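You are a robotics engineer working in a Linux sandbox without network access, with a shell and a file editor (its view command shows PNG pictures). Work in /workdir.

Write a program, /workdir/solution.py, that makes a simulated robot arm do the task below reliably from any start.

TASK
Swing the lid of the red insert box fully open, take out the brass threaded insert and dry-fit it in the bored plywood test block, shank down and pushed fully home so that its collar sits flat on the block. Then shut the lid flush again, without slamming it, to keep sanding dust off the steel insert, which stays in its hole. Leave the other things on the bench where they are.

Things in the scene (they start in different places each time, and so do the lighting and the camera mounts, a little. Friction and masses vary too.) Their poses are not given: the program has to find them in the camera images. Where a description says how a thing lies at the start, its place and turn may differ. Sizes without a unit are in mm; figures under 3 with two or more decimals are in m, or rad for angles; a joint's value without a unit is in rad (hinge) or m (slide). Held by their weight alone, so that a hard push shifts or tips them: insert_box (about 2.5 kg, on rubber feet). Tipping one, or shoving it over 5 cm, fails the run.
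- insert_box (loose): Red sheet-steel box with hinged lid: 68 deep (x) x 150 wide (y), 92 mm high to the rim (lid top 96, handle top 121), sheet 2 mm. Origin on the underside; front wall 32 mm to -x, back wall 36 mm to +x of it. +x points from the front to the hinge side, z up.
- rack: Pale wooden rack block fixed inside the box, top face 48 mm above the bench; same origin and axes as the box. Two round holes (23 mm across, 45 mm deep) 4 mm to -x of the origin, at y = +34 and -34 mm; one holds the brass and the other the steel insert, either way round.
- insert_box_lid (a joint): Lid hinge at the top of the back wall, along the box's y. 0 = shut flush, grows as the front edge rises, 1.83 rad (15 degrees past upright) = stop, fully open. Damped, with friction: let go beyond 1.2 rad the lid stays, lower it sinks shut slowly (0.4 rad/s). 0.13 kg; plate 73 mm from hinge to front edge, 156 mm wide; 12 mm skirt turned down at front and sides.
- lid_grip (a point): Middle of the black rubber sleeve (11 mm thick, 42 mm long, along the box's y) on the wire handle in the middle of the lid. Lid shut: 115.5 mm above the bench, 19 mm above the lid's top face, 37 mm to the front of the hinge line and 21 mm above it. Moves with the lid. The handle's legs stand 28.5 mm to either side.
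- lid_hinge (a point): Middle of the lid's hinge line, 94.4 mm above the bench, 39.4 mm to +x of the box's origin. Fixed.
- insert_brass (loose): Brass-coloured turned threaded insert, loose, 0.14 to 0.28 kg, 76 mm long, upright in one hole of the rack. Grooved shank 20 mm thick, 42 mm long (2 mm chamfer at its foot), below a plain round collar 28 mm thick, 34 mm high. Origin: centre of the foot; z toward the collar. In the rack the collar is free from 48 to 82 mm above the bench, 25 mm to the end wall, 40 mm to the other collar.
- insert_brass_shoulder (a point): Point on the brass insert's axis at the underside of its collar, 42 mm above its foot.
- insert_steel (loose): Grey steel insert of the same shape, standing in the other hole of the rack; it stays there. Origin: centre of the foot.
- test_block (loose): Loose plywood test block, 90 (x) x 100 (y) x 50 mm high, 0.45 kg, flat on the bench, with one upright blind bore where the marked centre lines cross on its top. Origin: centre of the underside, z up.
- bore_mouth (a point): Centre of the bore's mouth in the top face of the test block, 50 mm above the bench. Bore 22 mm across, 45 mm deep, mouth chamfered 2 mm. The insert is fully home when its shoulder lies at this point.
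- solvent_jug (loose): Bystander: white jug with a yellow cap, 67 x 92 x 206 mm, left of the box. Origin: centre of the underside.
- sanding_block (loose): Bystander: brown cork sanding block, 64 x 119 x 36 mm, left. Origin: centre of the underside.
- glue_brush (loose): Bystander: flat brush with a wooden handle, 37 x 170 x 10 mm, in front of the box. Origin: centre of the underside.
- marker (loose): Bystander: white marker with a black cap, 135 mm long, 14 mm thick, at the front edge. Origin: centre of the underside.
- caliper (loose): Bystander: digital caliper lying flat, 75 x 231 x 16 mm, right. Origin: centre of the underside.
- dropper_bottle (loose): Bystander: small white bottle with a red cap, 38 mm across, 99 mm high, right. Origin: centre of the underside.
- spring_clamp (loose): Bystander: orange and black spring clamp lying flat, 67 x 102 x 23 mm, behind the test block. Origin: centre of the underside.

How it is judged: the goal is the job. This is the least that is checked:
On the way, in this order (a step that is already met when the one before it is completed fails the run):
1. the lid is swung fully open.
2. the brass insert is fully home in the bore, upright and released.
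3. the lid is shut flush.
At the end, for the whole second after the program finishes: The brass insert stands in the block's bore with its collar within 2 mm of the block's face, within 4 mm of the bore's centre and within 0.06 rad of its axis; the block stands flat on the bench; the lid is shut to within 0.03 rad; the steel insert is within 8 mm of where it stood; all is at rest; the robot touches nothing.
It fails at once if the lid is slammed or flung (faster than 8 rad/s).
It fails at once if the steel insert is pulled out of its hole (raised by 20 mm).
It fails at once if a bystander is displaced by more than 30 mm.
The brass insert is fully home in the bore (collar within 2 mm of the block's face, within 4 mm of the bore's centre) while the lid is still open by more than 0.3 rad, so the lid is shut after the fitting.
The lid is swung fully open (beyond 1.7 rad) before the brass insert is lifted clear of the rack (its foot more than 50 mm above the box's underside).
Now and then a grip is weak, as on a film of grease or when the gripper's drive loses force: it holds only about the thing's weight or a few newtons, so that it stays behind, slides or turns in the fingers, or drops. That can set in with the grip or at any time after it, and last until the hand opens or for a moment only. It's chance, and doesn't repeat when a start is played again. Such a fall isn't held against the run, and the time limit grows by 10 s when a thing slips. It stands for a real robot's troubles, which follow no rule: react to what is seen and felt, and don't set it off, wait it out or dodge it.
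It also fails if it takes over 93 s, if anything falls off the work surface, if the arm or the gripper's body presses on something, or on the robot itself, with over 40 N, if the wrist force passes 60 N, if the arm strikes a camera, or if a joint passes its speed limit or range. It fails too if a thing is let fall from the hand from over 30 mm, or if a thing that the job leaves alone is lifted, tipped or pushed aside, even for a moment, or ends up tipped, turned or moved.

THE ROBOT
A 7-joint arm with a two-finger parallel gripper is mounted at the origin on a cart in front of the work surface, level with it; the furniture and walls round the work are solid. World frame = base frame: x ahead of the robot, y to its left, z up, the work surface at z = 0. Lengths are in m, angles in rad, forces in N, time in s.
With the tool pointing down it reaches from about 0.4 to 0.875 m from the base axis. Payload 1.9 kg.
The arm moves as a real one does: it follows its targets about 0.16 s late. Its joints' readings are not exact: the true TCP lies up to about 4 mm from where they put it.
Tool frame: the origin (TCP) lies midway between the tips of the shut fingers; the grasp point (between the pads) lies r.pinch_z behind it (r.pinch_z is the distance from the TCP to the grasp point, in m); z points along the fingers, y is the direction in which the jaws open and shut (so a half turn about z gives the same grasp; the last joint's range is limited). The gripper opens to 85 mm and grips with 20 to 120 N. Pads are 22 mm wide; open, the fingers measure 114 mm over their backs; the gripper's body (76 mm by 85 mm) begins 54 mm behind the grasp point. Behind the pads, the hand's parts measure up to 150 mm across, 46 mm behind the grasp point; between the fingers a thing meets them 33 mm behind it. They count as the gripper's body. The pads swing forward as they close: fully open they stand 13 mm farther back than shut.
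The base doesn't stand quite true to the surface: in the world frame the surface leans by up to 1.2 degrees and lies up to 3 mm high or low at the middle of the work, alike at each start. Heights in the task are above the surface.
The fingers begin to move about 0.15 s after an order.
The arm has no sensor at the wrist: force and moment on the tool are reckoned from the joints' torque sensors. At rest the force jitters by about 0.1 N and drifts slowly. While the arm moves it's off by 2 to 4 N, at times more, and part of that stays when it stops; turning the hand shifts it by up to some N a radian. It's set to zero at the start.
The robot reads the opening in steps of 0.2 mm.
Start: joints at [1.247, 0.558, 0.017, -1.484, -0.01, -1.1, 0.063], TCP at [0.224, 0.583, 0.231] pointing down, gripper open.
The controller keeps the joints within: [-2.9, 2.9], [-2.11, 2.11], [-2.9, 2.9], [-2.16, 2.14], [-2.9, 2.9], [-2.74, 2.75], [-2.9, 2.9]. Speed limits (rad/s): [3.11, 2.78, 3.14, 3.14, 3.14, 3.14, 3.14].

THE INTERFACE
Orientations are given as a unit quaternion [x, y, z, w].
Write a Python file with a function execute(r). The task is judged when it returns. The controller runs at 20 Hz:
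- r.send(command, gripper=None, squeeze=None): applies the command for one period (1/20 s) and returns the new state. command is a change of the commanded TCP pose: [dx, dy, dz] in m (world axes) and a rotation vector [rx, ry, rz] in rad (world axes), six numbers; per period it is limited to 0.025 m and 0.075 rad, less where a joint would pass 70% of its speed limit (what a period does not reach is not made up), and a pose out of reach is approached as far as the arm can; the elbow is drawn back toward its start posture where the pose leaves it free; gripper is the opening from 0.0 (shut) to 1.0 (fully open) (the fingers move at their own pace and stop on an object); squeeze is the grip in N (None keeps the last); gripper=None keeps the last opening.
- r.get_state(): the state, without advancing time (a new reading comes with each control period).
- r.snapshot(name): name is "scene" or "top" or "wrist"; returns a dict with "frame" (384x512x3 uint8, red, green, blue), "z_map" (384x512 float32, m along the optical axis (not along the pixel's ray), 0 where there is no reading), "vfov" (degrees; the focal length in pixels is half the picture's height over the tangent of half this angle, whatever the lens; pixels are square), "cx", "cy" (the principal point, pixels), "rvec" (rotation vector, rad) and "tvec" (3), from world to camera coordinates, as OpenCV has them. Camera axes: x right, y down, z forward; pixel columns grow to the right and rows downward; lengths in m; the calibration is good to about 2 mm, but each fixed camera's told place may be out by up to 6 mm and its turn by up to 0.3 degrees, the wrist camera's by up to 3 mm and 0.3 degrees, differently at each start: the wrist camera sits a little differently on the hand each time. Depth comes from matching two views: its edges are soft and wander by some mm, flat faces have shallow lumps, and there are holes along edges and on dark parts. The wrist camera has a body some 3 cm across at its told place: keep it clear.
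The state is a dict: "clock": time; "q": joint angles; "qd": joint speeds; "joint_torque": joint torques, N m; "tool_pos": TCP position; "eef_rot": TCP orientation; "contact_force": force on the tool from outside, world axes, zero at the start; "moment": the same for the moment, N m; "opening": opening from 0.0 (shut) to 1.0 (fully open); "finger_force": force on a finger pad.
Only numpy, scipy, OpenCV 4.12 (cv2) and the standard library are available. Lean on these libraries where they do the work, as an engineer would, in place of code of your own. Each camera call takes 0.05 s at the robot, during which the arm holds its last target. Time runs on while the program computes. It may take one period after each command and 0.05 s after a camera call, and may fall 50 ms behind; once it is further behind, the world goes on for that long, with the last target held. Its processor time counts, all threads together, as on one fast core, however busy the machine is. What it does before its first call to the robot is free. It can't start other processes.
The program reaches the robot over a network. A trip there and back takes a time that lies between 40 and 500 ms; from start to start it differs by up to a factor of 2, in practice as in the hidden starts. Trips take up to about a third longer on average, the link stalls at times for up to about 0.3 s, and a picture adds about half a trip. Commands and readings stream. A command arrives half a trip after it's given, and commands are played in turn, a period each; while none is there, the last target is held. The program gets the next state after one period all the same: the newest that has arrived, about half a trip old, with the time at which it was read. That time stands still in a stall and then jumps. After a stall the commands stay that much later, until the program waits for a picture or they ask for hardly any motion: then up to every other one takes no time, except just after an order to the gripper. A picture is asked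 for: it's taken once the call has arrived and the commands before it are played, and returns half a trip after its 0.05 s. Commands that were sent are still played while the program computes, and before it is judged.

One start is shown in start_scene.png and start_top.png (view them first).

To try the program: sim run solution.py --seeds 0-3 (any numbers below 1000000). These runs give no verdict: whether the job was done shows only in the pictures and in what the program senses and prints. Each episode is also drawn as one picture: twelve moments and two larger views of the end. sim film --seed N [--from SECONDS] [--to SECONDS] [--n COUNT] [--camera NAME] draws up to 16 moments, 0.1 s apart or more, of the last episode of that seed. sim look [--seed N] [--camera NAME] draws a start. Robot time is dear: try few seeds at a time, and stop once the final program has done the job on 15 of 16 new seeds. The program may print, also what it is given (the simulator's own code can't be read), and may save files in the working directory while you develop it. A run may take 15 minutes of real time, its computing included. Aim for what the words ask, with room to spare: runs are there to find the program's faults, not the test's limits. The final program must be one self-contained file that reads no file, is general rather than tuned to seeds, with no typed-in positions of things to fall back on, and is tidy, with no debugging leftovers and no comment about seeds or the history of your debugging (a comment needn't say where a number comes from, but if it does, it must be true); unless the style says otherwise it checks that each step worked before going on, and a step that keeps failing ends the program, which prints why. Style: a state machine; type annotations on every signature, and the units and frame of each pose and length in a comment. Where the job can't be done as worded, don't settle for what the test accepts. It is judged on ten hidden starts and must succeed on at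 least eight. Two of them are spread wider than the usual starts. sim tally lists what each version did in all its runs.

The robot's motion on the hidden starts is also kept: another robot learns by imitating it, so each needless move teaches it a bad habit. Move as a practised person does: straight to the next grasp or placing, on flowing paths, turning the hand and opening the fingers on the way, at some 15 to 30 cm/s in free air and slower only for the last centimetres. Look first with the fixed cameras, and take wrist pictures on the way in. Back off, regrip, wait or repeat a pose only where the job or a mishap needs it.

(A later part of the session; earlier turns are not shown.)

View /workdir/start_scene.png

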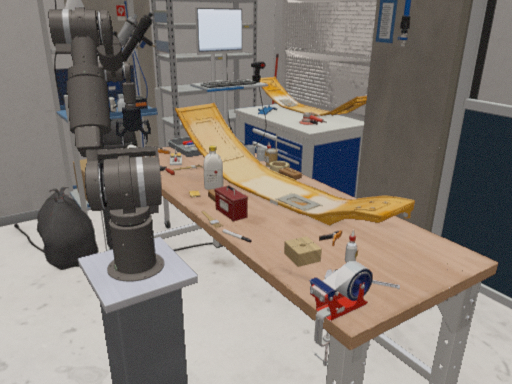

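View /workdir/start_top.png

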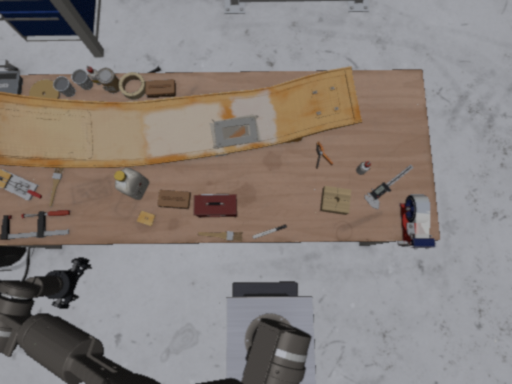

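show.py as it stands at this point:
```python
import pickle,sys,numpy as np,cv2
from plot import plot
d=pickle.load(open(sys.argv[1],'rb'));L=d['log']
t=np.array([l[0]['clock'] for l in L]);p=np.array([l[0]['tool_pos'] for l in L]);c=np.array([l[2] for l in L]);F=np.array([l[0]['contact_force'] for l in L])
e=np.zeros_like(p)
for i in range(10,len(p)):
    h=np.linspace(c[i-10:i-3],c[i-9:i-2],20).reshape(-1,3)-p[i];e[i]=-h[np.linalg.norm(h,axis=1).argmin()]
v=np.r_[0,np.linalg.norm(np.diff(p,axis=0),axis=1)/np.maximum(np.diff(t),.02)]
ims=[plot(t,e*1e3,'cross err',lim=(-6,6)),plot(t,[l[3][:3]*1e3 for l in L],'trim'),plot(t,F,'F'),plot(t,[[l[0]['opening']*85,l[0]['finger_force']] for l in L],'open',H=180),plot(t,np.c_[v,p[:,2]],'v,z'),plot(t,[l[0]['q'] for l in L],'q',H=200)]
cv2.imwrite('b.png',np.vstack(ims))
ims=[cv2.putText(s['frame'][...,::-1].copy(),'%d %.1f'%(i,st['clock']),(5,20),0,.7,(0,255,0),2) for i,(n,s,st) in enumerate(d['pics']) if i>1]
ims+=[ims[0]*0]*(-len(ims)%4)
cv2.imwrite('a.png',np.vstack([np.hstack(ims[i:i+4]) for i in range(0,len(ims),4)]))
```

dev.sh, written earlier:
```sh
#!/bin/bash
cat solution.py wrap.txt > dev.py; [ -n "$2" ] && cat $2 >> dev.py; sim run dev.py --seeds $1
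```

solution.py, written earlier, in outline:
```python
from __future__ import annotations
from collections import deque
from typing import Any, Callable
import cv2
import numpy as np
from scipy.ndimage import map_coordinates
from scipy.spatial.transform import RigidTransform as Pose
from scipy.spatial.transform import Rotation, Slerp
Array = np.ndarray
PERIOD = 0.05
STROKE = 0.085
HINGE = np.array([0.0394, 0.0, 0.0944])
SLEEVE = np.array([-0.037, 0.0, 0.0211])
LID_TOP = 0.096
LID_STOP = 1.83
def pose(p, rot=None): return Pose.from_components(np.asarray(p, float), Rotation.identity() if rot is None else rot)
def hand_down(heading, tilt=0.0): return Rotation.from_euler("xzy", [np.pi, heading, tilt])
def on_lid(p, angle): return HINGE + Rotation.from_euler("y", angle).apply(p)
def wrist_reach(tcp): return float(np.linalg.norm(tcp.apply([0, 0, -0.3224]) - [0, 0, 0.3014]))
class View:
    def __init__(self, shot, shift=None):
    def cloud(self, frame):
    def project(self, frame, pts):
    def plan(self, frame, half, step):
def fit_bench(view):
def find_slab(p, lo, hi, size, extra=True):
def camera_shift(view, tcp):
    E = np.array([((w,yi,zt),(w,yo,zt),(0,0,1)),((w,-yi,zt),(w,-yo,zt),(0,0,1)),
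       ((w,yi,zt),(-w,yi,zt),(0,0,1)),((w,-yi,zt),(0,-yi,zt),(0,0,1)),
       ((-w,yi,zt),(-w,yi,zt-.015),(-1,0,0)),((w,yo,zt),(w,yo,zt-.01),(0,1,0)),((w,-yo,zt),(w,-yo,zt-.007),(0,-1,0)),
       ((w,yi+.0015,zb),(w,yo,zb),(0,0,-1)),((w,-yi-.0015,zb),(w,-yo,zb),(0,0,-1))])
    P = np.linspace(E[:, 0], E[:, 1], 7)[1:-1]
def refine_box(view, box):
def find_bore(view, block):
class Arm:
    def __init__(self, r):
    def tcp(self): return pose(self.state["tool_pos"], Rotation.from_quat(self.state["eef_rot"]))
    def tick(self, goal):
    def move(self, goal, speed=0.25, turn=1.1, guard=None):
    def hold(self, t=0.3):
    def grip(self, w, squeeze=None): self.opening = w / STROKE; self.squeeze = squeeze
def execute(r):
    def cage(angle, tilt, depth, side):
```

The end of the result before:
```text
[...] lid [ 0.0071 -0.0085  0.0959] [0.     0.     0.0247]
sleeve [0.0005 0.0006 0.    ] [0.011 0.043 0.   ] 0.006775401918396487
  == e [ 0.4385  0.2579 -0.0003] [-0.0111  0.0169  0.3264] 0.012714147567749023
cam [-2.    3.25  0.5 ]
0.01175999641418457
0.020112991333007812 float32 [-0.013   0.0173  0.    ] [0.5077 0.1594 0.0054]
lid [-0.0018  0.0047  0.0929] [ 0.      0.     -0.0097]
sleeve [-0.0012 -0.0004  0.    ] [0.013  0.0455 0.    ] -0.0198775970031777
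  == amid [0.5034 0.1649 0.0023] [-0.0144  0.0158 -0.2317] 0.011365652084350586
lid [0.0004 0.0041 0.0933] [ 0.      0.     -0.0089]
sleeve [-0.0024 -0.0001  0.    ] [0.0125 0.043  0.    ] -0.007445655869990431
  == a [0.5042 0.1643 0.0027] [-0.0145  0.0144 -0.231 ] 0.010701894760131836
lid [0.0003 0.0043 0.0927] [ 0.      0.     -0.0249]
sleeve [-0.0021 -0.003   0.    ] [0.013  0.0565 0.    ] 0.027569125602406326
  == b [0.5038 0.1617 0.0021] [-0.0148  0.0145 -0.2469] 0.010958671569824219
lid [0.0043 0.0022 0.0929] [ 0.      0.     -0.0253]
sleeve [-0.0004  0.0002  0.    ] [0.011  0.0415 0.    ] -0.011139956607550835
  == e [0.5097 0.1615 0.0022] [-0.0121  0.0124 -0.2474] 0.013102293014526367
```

```bash
cd /workdir; ./dev.sh 0; python3 show.py $(ls -t data/r_*|head -1)
```

View /workdir/a.png

View /workdir/b.png

```text
seed 0: ran (17.67 s)
  peaks (forces smoothed over 0.04 s; joint_speed as a share of its limit): {'wrist_N': 52.56, 'joint_speed': 0.36}
  printed:
    cam [-2.    3.25 -0.25]
    tilts -0.3 0.8 box [0.5077 0.1594 0.0054] [-0.0149  0.0158 -0.2221]
    [-0.013   0.0173  0.    ] [-0.0132  0.0168  0.    ]
    lid [0.0008 0.0046 0.0924] [ 0.      0.     -0.0227]
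    sleeve [-0.0015 -0.0034  0.    ] [0.011  0.0565 0.    ] -0.028733557070761702
    box [0.5048 0.1614 0.0018] [-0.0151  0.0151 -0.2448]
    0.034 [188.6833 189.2189 192.8149] [0.0016 0.0359 0.0815] 562
    -0.034 [219.4539 177.8542  86.8339] [ 0.0018 -0.0308  0.0814] 542
    grip 26.210655737704915 51.57690346240997
    top [ 0.003   0.0014 -0.0034]
    hit True [-0.0002  0.0001  0.041 ] 1.2425115967992806
    data/r_213947179.pkl
seed 0 drawn, picture: /workdir/pics/film_20_0.png
1 run
```

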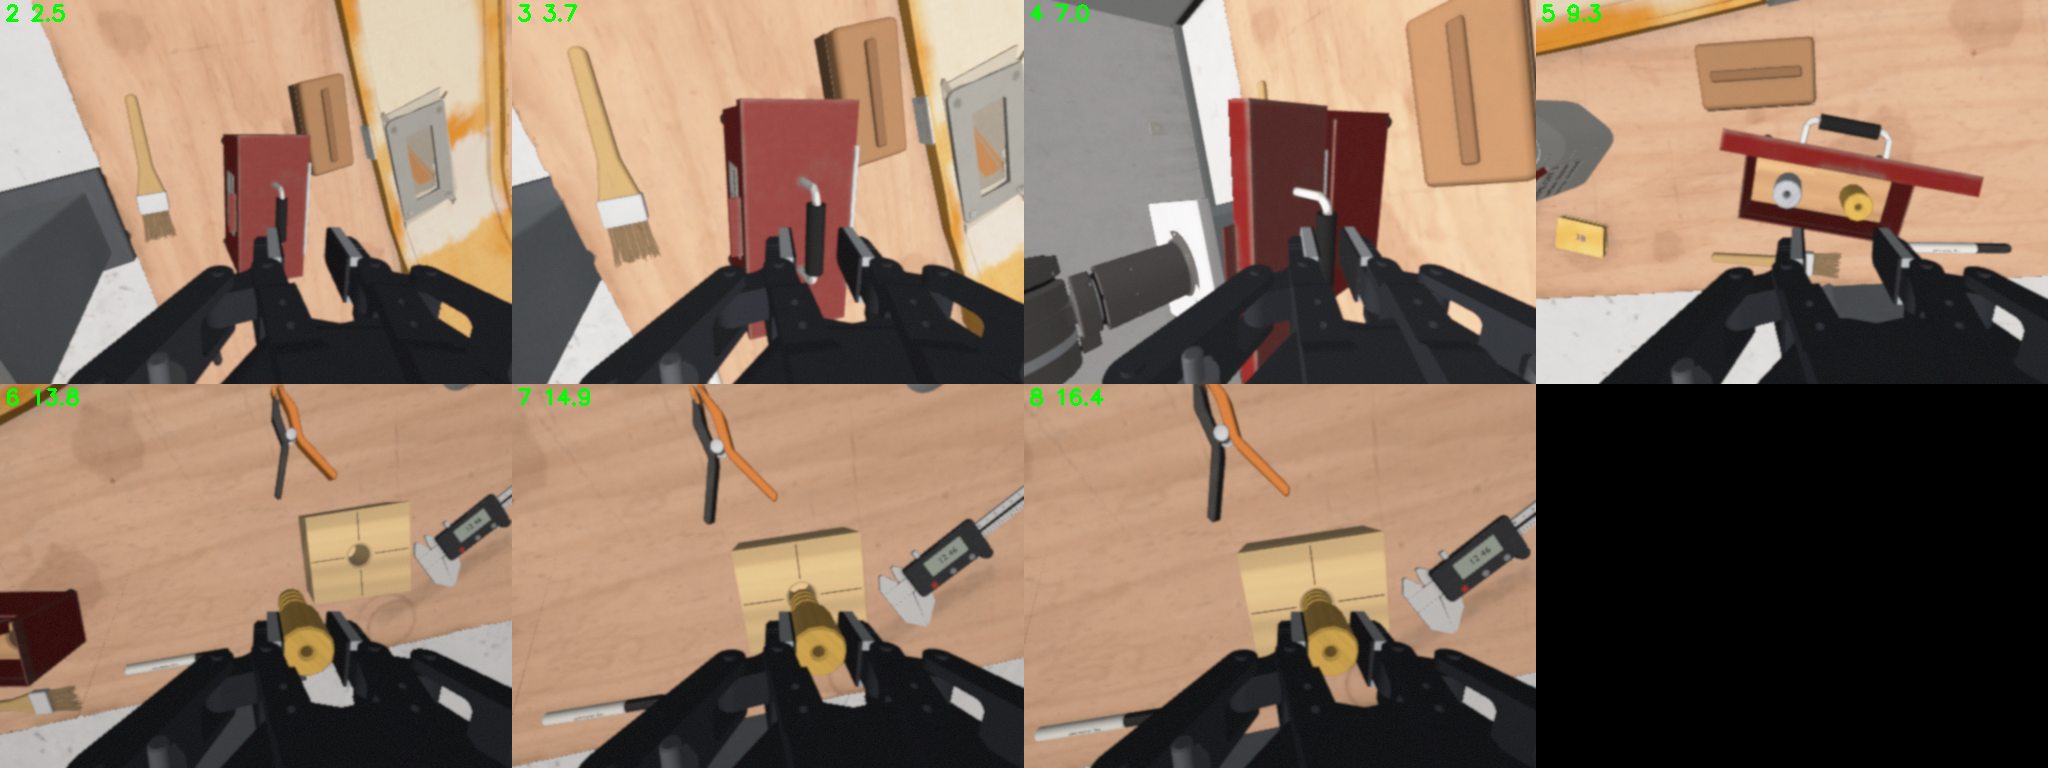

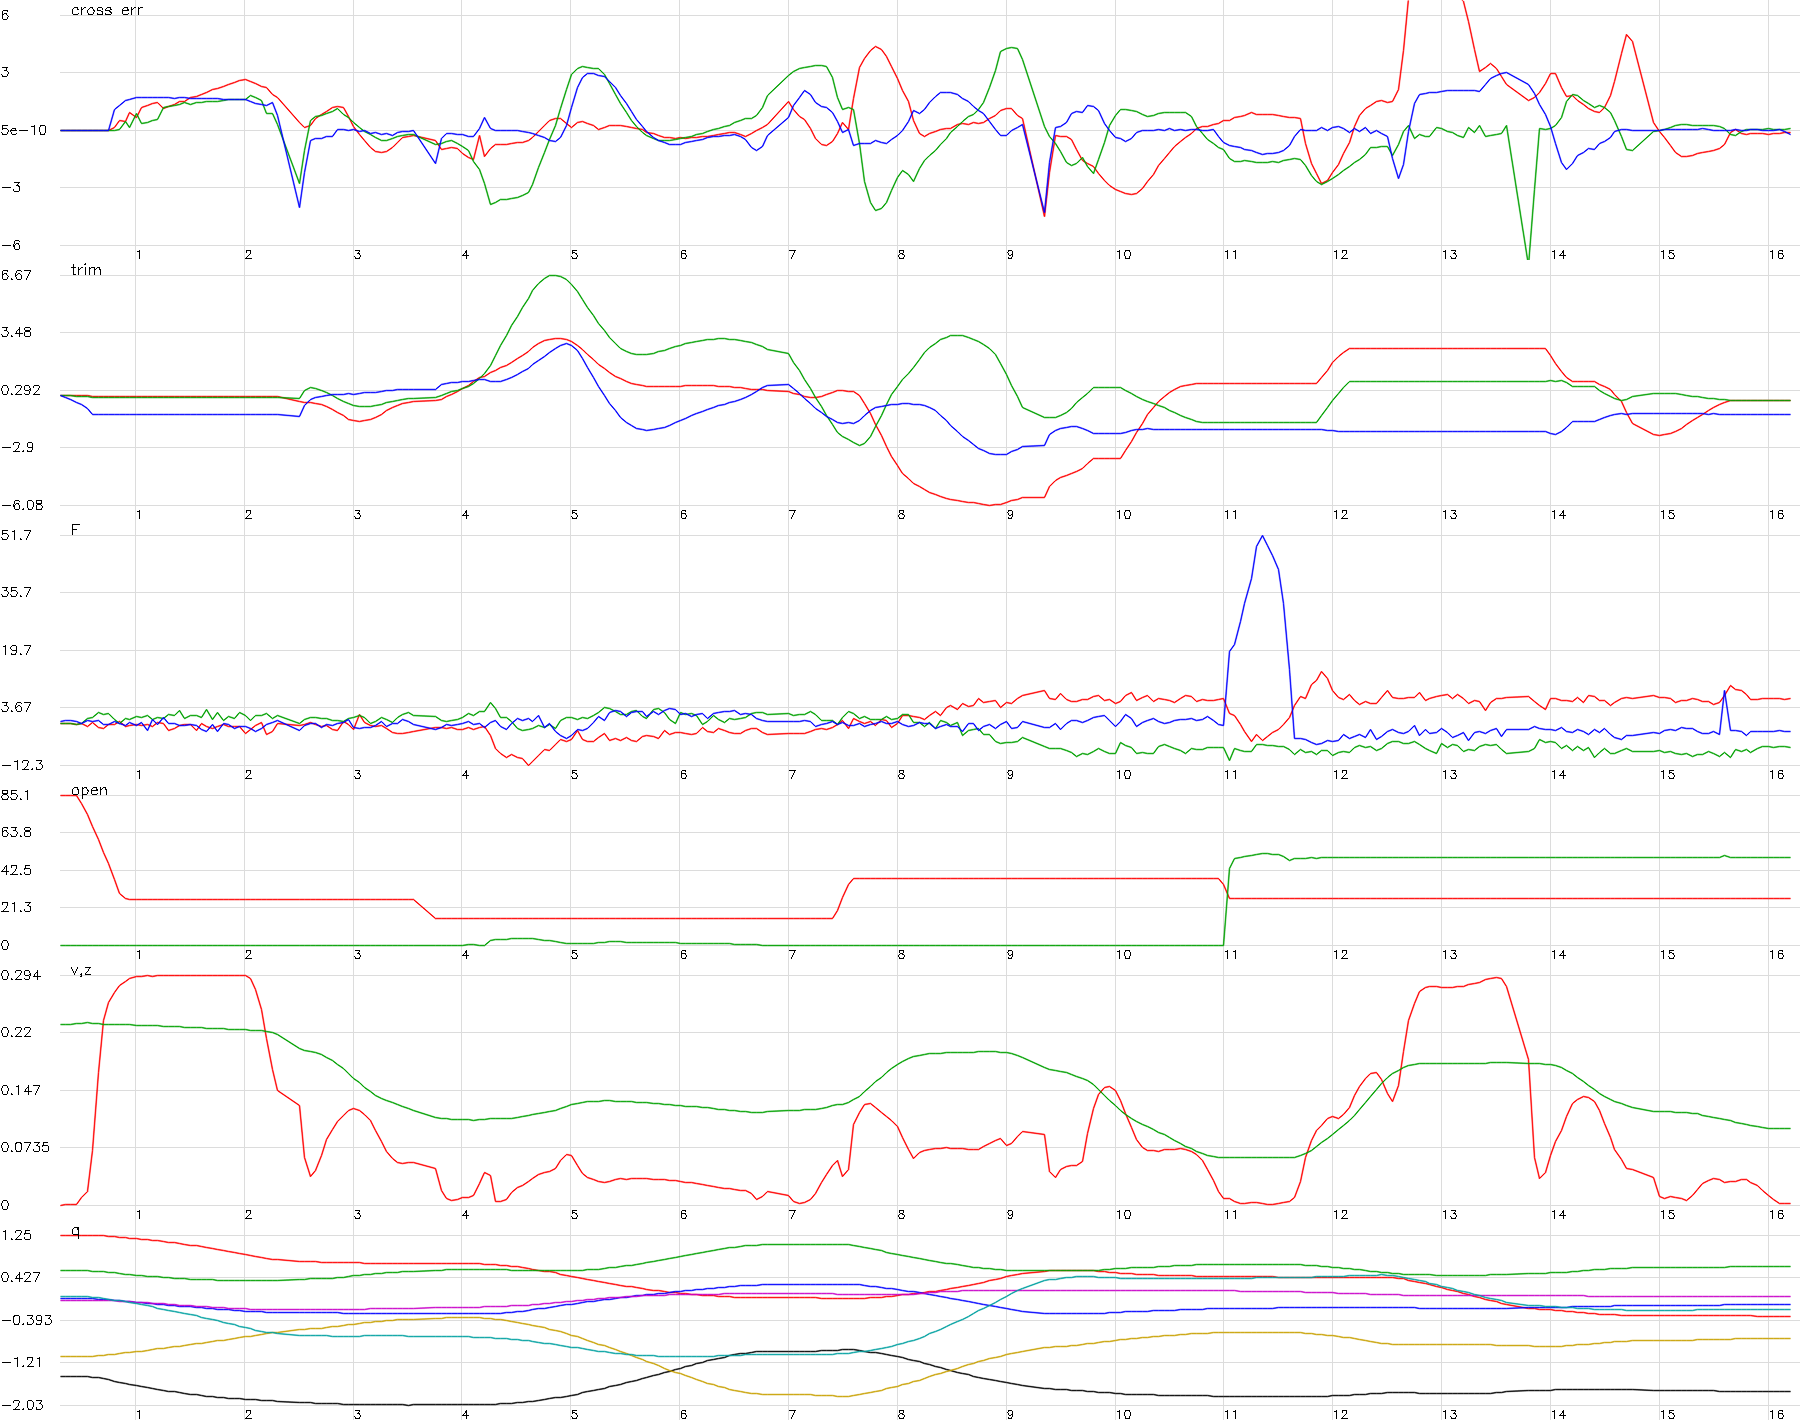

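```bash
cd /workdir; sim film --seed 0 --from 3.9 --to 7.7 --n 16 --camera wrist; cat > t2.py <<'E'
import pickle,sys
from solution import *
np.set_printoptions(precision=4, suppress=True, linewidth=170)
d=pickle.load(open('data/r_213947179.pkl','rb'));P=d['pics']
tc=lambda st:pose(st['tool_pos'],Rotation.from_quat(st['eef_rot']))
sh=camera_shift(View(P[1][1]),tc(P[1][2]));box=pose([0.5048,0.1614,0.0018],Rotation.from_rotvec([-0.0151,0.0151,-0.2448]))
ims=[]
for i in(2,3,4,5):
    p=View(P[i][1],sh).cloud(box);m=(abs(p[...,1])<.07)&(abs(p[...,0])<.12)&(p[...,2]>-.01)&(p[...,2]<.19);q=p[m];c=P[i][1]['frame'][m][:,::-1]
    im=np.full((800,700,3),255,'u1');X=lambda x,z:((250+np.asarray(x)*4000).astype(int).clip(0,699),(770-np.asarray(z)*4000).astype(int).clip(0,799))
    u,v=X(q[:,0],q[:,2]);im[v,u]=c
    for a in(0,1.83):
        for s,e in(([0,0,.0016],[-.073,0,.0016]),([-.073,0,.0016],[-.073,0,-.0104])):
            s,e=on_lid(s,a),on_lid(e,a);cv2.line(im,tuple(map(int,X(s[0],s[2]))),tuple(map(int,X(e[0],e[2]))),(0,200,0))
        s=on_lid(SLEEVE,a);cv2.circle(im,tuple(map(int,X(s[0],s[2]))),22,(0,200,0))
    cv2.rectangle(im,tuple(map(int,X(-.032,0))),tuple(map(int,X(.036,.092))),(0,200,0));ims.append(im)
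cv2.imwrite('a.png',np.vstack([np.hstack(ims[:2]),np.hstack(ims[2:])]))
for l in d['log']:
    if 10.6<l[0]['clock']<11.8 or 15.4<l[0]['clock']<15.9:print(l[0]['clock'],l[0]['tool_pos'],l[2],l[0]['contact_force'],round(l[0]['opening']*85,1),round(l[0]['finger_force'],1))
E
python3 t2.py
```

View /workdir/a.png

```text
picture: /workdir/pics/part_0_0.png
cam [-2.    3.25  0.5 ]
10.65 [0.5    0.1329 0.0753] [0.5001 0.1318 0.0636] [ 6.8876 -9.1344  0.4037] 37.9 0.0
10.7 [0.5001 0.1326 0.0719] [0.5001 0.1318 0.0623] [ 6.7252 -7.7728  0.6494] 37.9 0.0
10.75 [0.5003 0.1321 0.0687] [0.5001 0.1318 0.0618] [ 5.2115 -8.036   0.1777] 37.9 0.0
10.8 [0.5004 0.1317 0.0659] [0.5001 0.1318 0.0616] [ 5.7734 -7.9596  0.3383] 37.9 0.0
10.85 [0.5003 0.1313 0.0637] [0.5001 0.1318 0.0616] [ 5.487  -7.3265  1.0676] 37.9 0.0
10.9 [0.5004 0.1311 0.0622] [0.5001 0.1318 0.0616] [ 5.736  -7.3646  0.131 ] 37.9 0.0
10.95 [0.5005 0.1309 0.0613] [0.5001 0.1318 0.0616] [ 5.8303 -7.3791 -0.9715] 37.9 0.0
10.9917 [0.5006 0.1308 0.061 ] [0.5001 0.1318 0.0616] [ 6.2284 -7.3457 -1.214 ] 34.5 0.0
11.05 [0.5006 0.1303 0.0608] [0.5001 0.1318 0.0616] [  2.023  -10.9542  19.1983] 26.4 43.2
11.1 [0.5008 0.1302 0.0608] [0.5001 0.1318 0.0616] [ 1.5623 -7.6384 21.2615] 26.2 48.8
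11.15 [0.5008 0.1302 0.0607] [0.5001 0.1318 0.0616] [-1.023  -8.2735 27.6468] 26.2 49.4
11.1917 [0.5009 0.1302 0.0607] [0.5001 0.1318 0.0616] [-3.0604 -8.4634 32.523 ] 26.2 49.9
11.25 [0.501  0.1302 0.0606] [0.5001 0.1318 0.0616] [-5.7047 -8.552  39.5453] 26.2 50.7
11.3 [0.5009 0.1301 0.0605] [0.5001 0.1318 0.0616] [-3.9019 -6.6263 48.4762] 26.2 51.6
11.35 [0.5009 0.1301 0.0604] [0.5001 0.1318 0.0618] [-5.4515 -6.7012 51.6567] 26.2 51.9
11.4 [0.5009 0.1301 0.0604] [0.5001 0.1318 0.0626] [-4.3974 -6.8313 48.7989] 26.2 51.7
11.45 [0.5009 0.1301 0.0604] [0.5002 0.1318 0.0643] [-3.1844 -6.9374 46.0309] 26.2 51.5
11.5 [0.5009 0.1301 0.0605] [0.5002 0.1319 0.0673] [-2.4796 -7.0611 42.1112] 26.2 51.1
11.55 [0.5008 0.1302 0.0606] [0.5003 0.1319 0.0712] [-1.0908 -7.1626 32.7377] 26.2 50.1
11.6 [0.5008 0.1302 0.0608] [0.5003 0.132  0.0757] [ 1.0249 -8.018  14.1102] 26.2 48.1
11.65 [0.5008 0.1303 0.0613] [0.5004 0.132  0.0804] [ 4.093  -9.447  -4.9501] 26.2 49.3
11.7 [0.5007 0.1303 0.0628] [0.5005 0.1321 0.0851] [ 6.607  -8.0781 -5.067 ] 26.2 49.3
11.75 [0.4994 0.13   0.0655] [0.5006 0.1322 0.0898] [ 6.0586 -8.9224 -5.1387] 26.2 49.3
15.45 [ 0.4999 -0.2436  0.1134] [ 0.5009 -0.2439  0.1068] [ 5.3981 -8.5825 -3.4249] 26.2 49.5
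15.5 [ 0.4999 -0.2436  0.1117] [ 0.5008 -0.244   0.1053] [ 4.4637 -9.1498 -2.9191] 26.2 49.5
15.55 [ 0.4999 -0.2437  0.1101] [ 0.5008 -0.244   0.1038] [ 4.9439 -9.9461 -3.9154] 26.2 49.5
15.6 [ 0.5002 -0.2438  0.1087] [ 0.5008 -0.244   0.1024] [ 7.077  -8.8063  8.492 ] 26.2 50.7
15.65 [ 0.5007 -0.2442  0.1073] [ 0.5008 -0.244   0.1009] [  9.8882 -10.1385  -2.7984] 26.2 49.8
15.7 [ 0.5009 -0.2442  0.1058] [ 0.5007 -0.244   0.0997] [ 8.7691 -8.0846 -2.753 ] 26.2 49.7
15.75 [ 0.5006 -0.2441  0.1042] [ 0.5007 -0.244   0.0988] [ 8.407  -8.4849 -2.9513] 26.2 49.7
15.8 [ 0.5006 -0.244   0.1026] [ 0.5007 -0.244   0.0982] [ 7.3148 -8.0268 -4.0053] 26.2 49.7
15.8417 [ 0.5006 -0.244   0.1014] [ 0.5007 -0.244   0.098 ] [ 5.8529 -8.8897 -3.0251] 26.2 49.7
```

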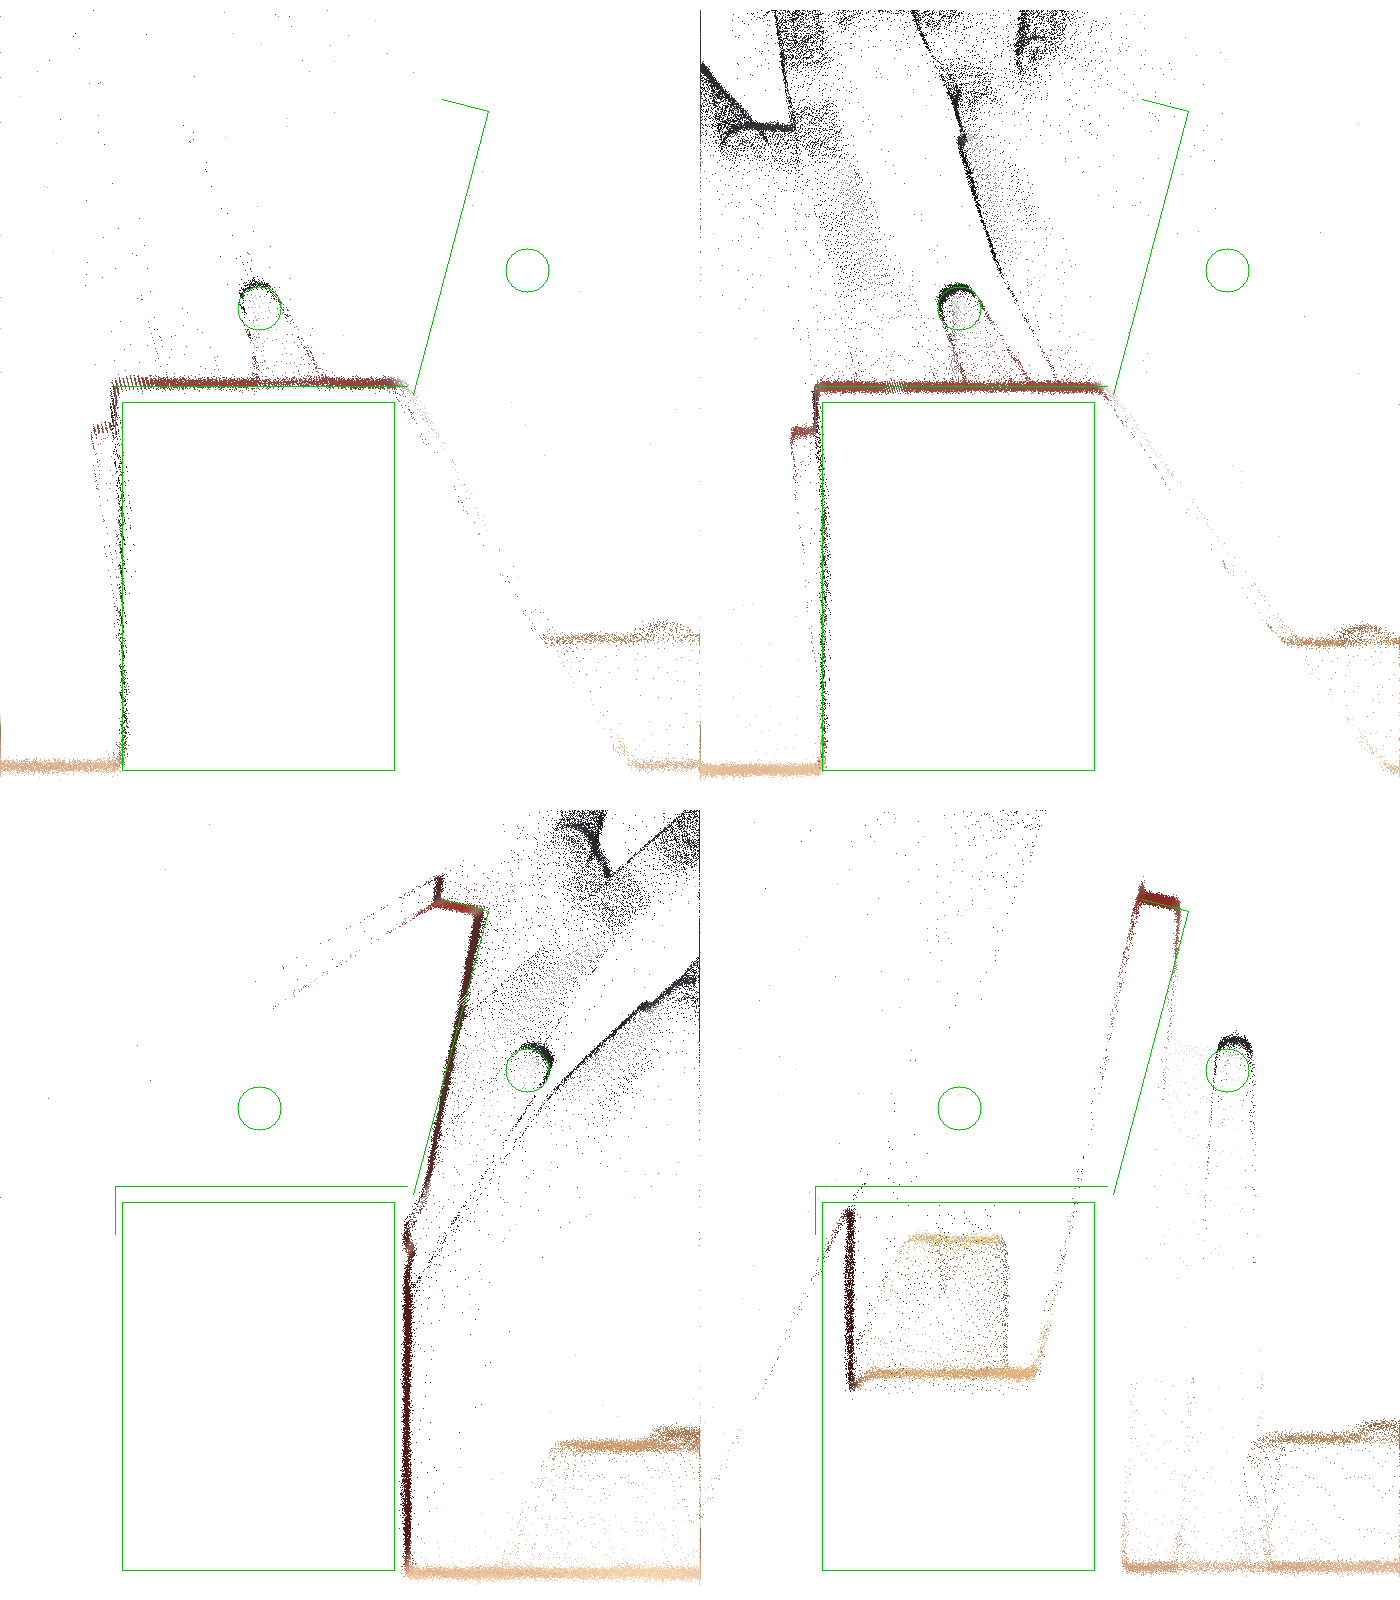

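View /workdir/pics/part_0_0.png

```bash
cd /workdir; cat > t3.py <<'E'
import pickle,sys
from solution import *
np.set_printoptions(precision=4, suppress=True, linewidth=170)
d=pickle.load(open('data/r_213947179.pkl','rb'));P=d['pics']
tc=lambda st:pose(st['tool_pos'],Rotation.from_quat(st['eef_rot']))
sh=camera_shift(View(P[1][1]),tc(P[1][2]));box=pose([0.5048,0.1614,0.0018],Rotation.from_rotvec([-0.0151,0.0151,-0.2448]))
for l in d['log']:
    if 3.7<l[0]['clock']<7.5:
        s=l[0];print(s['clock'],(box.inv()*tc(s)).translation*1e3,box.inv().apply(l[2])*1e3,box.rotation.inv().apply(s['contact_force']).round(1),round(s['finger_force'],2))
ims=[cv2.resize(P[i][1]['frame'][130:310,190:410,::-1],None,fx=4,fy=4,interpolation=cv2.INTER_CUBIC) for i in (4,5,6,7)]
cv2.imwrite('a.png',np.vstack([np.hstack(ims[:2]),np.hstack(ims[2:])]))
E
python3 t3.py
```

View /workdir/a.png

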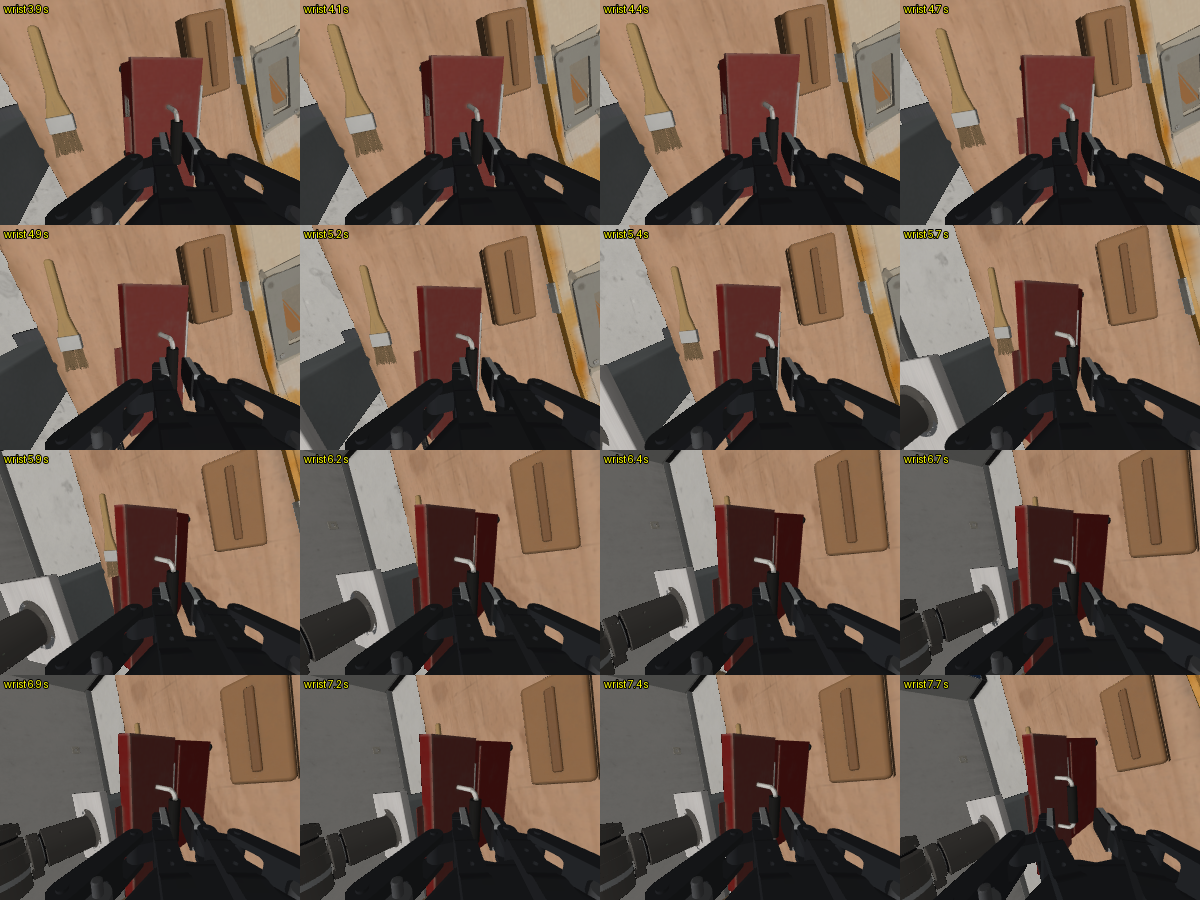

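```text
cam [-2.    3.25  0.5 ]
3.7583 [  3.405   -0.8565 109.4403] [  5.2386  -0.0229 106.4366] [-2.1  0.7 -2.4] 0.0
3.8083 [  3.5909  -0.9447 108.5559] [  5.5232  -0.0229 106.0633] [-1.8 -0.4 -1.9] 0.0
3.8583 [  3.7682  -0.83   108.21  ] [  5.8896  -0.0229 106.0968] [-1.9 -0.8 -1.2] 0.0
3.9083 [  3.9173  -0.7787 107.9712] [  6.3941  -0.0228 106.3641] [-1.8 -0.2 -1.3] 0.0
3.9583 [  3.9703  -0.9181 107.6616] [  6.9855  -0.0228 106.8113] [-2.4 -0.2 -1. ] 0.0
4.0083 [  3.8671  -1.1567 107.2833] [  7.5684  -0.0228 107.4444] [-2.5  0.3 -0.9] 0.0
4.0583 [  3.7937  -1.4318 106.9213] [  8.0927  -0.0227 108.2344] [-2.2  1.6 -0.1] 0.42
4.1083 [  3.9406  -1.9819 106.6615] [  8.5873  -0.0227 109.1378] [-2.7  0.8 -1.1] 0.19
4.1583 [  5.2078  -2.0957 107.1433] [  9.1125  -0.0226 110.114 ] [-2.4  2.  -0.9] 0.0
4.2083 [  6.832   -3.0502 107.9728] [  9.6948  -0.0225 111.1408] [-2.1  2.2 -2. ] 0.0
4.2583 [  8.3272  -4.0132 108.6594] [ 10.3372  -0.0225 112.2108] [-5.3  3.9 -0.6] 2.61
4.3083 [  8.5062  -3.867  108.5655] [ 11.0425  -0.0224 113.3165] [-8.3  1.5  0.1] 3.26
4.3583 [  8.3911  -3.7425 108.4323] [ 11.8131  -0.0223 114.4502] [-9.  -1.3 -1.8] 3.03
4.4083 [  8.5585  -3.7349 108.711 ] [ 12.651   -0.0223 115.6038] [-10.2  -1.4  -2.7] 3.35
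4.4583 [  8.966   -3.6796 109.4226] [ 13.5581  -0.0222 116.7694] [-9.  -2.5 -0.9] 3.57
4.5083 [  9.528   -3.6002 110.4024] [ 14.5354  -0.0221 117.9389] [-9.5 -4.5  0.3] 3.6
4.5583 [ 10.1707  -3.5156 111.481 ] [ 15.5837  -0.022  119.1043] [-9.7 -5.1 -0. ] 3.57
4.6083 [ 10.9842  -3.3065 112.6895] [ 16.7031  -0.022  120.2574] [-11.4  -5.4   0.4] 3.58
4.65 [ 11.7825  -2.8596 113.7392] [ 17.8933  -0.0219 121.3905] [-10.5  -4.8  -0.5] 3.48
4.7083 [ 13.123   -1.935  115.3306] [ 19.1532  -0.0218 122.4958] [-9.2 -3.7  1.3] 3.17
4.7583 [ 14.3837  -1.0928 116.7233] [ 20.4811  -0.0217 123.5652] [-7.3 -3.8 -2. ] 2.74
4.8083 [ 15.7765  -0.3576 118.1329] [ 21.8748  -0.0217 124.5831] [-7.9 -3.1 -1. ] 2.38
4.8583 [ 17.2821   0.3584 119.7359] [ 23.3315  -0.0216 125.5241] [-5.8 -3.6 -3.2] 1.76
4.9083 [ 19.0525   1.2343 121.7874] [ 24.8463  -0.0215 126.364 ] [-5.  -1.1 -4.2] 1.26
4.9583 [ 20.9127   2.0883 124.2695] [ 26.4129  -0.0215 127.0899] [-5.7 -0.4 -5.1] 1.12
5.0083 [ 22.7264   2.7852 126.7338] [ 28.0234  -0.0214 127.7045] [-5.1 -0.4 -4.1] 1.04
5.0583 [ 24.4227   3.1365 128.6086] [ 29.6696  -0.0213 128.2216] [-2.7 -0.4 -2.6] 0.96
5.1083 [ 25.9973   3.2559 129.8797] [ 31.3435  -0.0213 128.6551] [-5.3 -0.4 -2.9] 0.91
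5.1583 [ 27.5446   3.1744 130.7196] [ 33.0382  -0.0212 129.0093] [-5.8 -0.8 -2.3] 0.88
5.2083 [ 29.08     3.1107 131.2334] [ 34.7468  -0.0212 129.2826] [-5.9  0.1 -0.6] 1.02
5.2583 [ 30.5678   3.038  131.5481] [ 36.4623  -0.0212 129.4739] [-5.2  1.1  1.1] 1.43
5.3083 [ 31.986    2.7923 131.7246] [ 38.1778  -0.0211 129.583 ] [-4.4  2.7  0.1] 1.7
5.3583 [ 33.4448   2.3576 131.7078] [ 39.8862  -0.0211 129.6106] [-6.3  1.9  2.2] 1.73
5.4083 [ 34.9557   1.8192 131.563 ] [ 41.5806  -0.0211 129.5581] [-5.5  1.1  2.9] 1.74
5.4583 [ 36.5369   1.3277 131.2881] [ 43.2543  -0.021  129.4276] [-5.8  0.4  2.4] 1.72
5.5083 [ 38.1141   0.9097 130.9817] [ 44.9007  -0.021  129.2219] [-5.   0.6  1. ] 1.68
5.5583 [ 39.7165   0.4747 130.5603] [ 46.5137  -0.021  128.9448] [-5.9  1.   2.1] 1.58
5.6083 [ 41.3373   0.1586 130.1109] [ 48.0874  -0.021  128.6004] [-6.3  1.3  2.6] 1.54
5.6583 [ 42.9456  -0.1615 129.6356] [ 49.6165  -0.021  128.1937] [-4.7  0.1  2.4] 1.49
5.7 [ 44.2636  -0.3285 129.216 ] [ 51.0961  -0.021  127.7298] [-4.1 -0.4  1.1] 1.45
5.7583 [ 46.0926  -0.489  128.6226] [ 52.5217  -0.021  127.2148] [-5.1  1.8  2.5] 1.41
5.8083 [ 47.6334  -0.5995 128.1059] [ 53.8895  -0.021  126.6548] [-5.7  2.2  1.7] 1.35
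5.8583 [ 49.1617  -0.6297 127.6021] [ 55.1962  -0.021  126.0564] [-3.3  1.4  2.8] 1.29
5.9083 [ 50.6264  -0.6317 127.0567] [ 56.4389  -0.021  125.4266] [-3.8 -0.7  3.3] 1.22
5.9583 [ 52.0585  -0.614  126.5009] [ 57.6155  -0.021  124.7723] [-3.2 -1.6  3.1] 1.16
6.0083 [ 53.4677  -0.5631 125.9614] [ 58.7243  -0.021  124.1007] [-3.9  1.3  1.6] 1.09
6.0583 [ 54.7913  -0.4903 125.4288] [ 59.7641  -0.021  123.4192] [-3.9  0.7  1.9] 1.04
6.1083 [ 56.0626  -0.4197 124.83  ] [ 60.7341  -0.021  122.735 ] [-4.2  0.9  1.2] 0.98
6.1583 [ 57.2797  -0.3534 124.2182] [ 61.6343  -0.0211 122.0553] [-3.8  0.4  1.8] 0.9
6.2083 [ 58.4265  -0.2637 123.6132] [ 62.4645  -0.0211 121.3873] [-1.6 -1.6  2. ] 0.83
6.2583 [ 59.5005  -0.1837 122.9692] [ 63.2254  -0.0211 120.738 ] [-2.8 -1.1  0.6] 0.76
6.3083 [ 60.4848  -0.0804 122.3417] [ 63.9175  -0.0211 120.114 ] [-3.6  0.5  2.1] 0.7
6.3583 [ 61.4144   0.0104 121.6881] [ 64.5263  -0.0211 119.5391] [-2.3 -0.3  2.4] 0.64
6.4083 [ 62.2715   0.1325 121.0483] [ 65.0173  -0.0211 119.0586] [-2.4 -1.2  2.4] 0.6
6.4583 [ 63.0877   0.1976 120.4044] [ 65.362   -0.0212 118.7124] [-3.4 -0.2  2.6] 0.57
6.5083 [ 63.8119   0.3226 119.7557] [ 65.5591  -0.0212 118.5106] [-3.5 -0.6  2.7] 0.55
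6.5583 [ 64.4006   0.4343 119.0197] [ 65.6408  -0.0212 118.4257] [-3.5 -0.4  1.7] 0.52
6.6083 [ 64.9119   0.5068 118.2381] [ 65.6587  -0.0212 118.4069] [-2.9  0.2  1.8] 0.46
6.6583 [ 65.2783   0.5178 117.6085] [ 65.6587  -0.0212 118.4069] [-2.7  1.3  1.8] 0.32
6.7083 [ 65.4268   0.7124 117.3624] [ 65.6587  -0.0212 118.4069] [-2.6  1.7  0.5] 0.13
6.7583 [ 65.5258   1.1921 117.5396] [ 65.6587  -0.0212 118.4069] [-3.6  1.4  0.1] 0.0
6.8083 [ 65.5278   1.7899 118.1588] [ 65.6587  -0.0212 118.4069] [-4.1  0.9 -0.3] 0.0
7.0 [ 65.3423   3.0787 120.2013] [ 65.7483  -0.0212 118.5143] [-3.9  1.  -0.1] 0.0
7.05 [ 65.2929   3.1707 120.3698] [ 66.1438  -0.0211 118.9885] [-3.7  0.5 -0.3] 0.0
7.1 [ 65.2694   3.2267 120.4727] [ 67.0616  -0.0211 120.0889] [-4.   0.9 -0.1] 0.0
7.15 [ 65.2677   3.2631 120.6069] [ 68.5911  -0.0209 121.9229] [-4.   0.8  0.1] 0.0
7.2 [ 65.4008   3.1999 120.8942] [ 70.6429  -0.0208 124.3831] [-3.6  1.8 -0.3] 0.0
7.25 [ 65.7757   3.127  121.5453] [ 72.9346  -0.0206 127.292 ] [-2.7  1.  -1.6] 0.0
7.3 [ 66.6204   3.0185 122.7111] [ 75.0909  -0.0204 130.588 ] [-2.1 -0.3 -1.1] 0.0
7.35 [ 67.8805   2.9664 124.1783] [ 76.8629  -0.0202 134.3612] [-2.4 -0.5 -0.7] 0.0
7.4 [ 69.7646   2.4585 125.7839] [ 78.1848  -0.0199 138.6936] [-1.9 -0.4 -0.3] 0.0
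7.45 [ 72.0004   1.5858 127.3187] [ 79.1225  -0.0197 143.5034] [-0.7 -1.3 -1.2] 0.0
```

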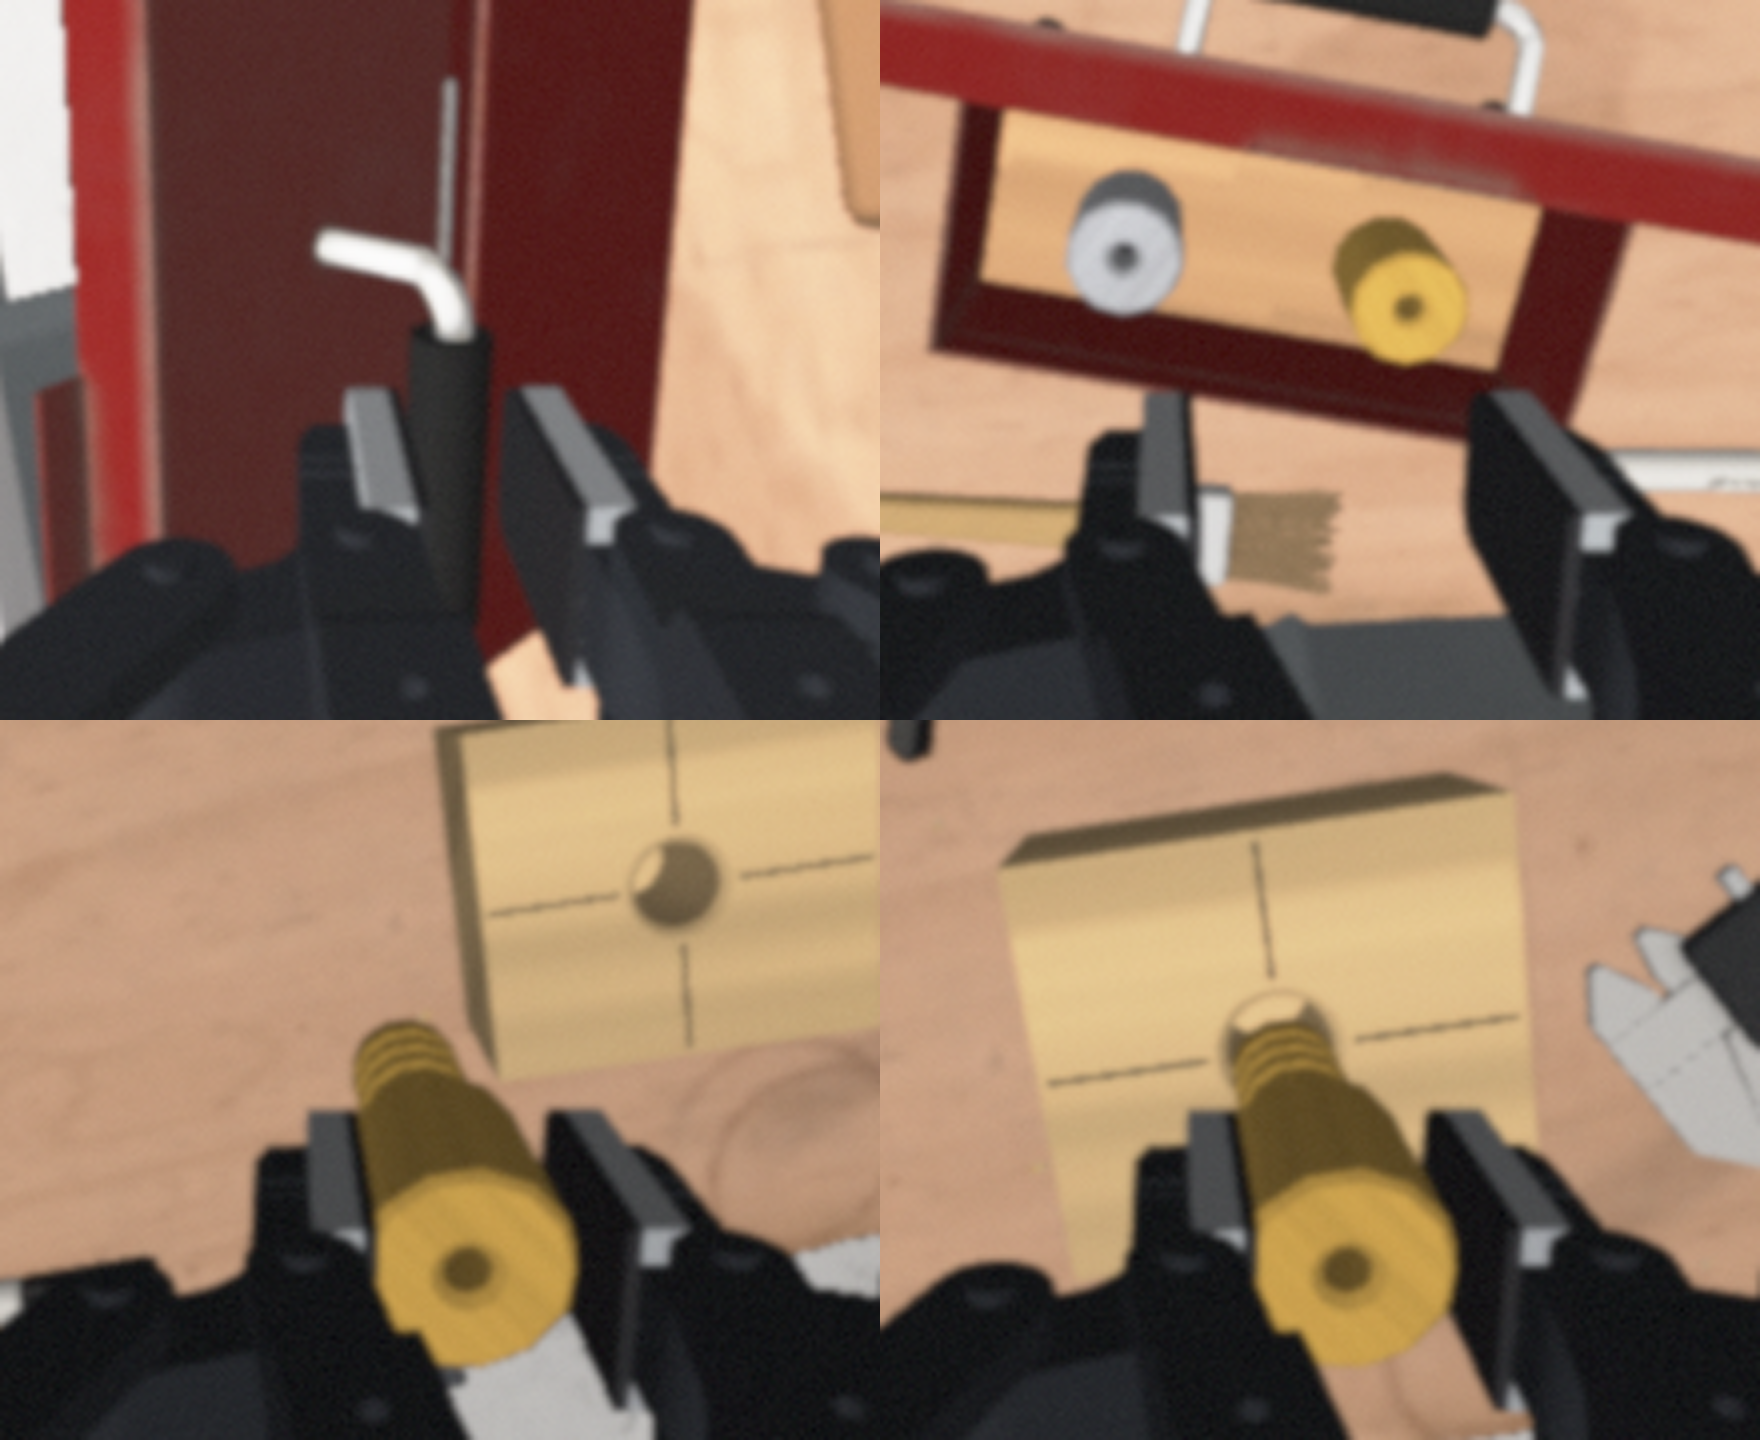

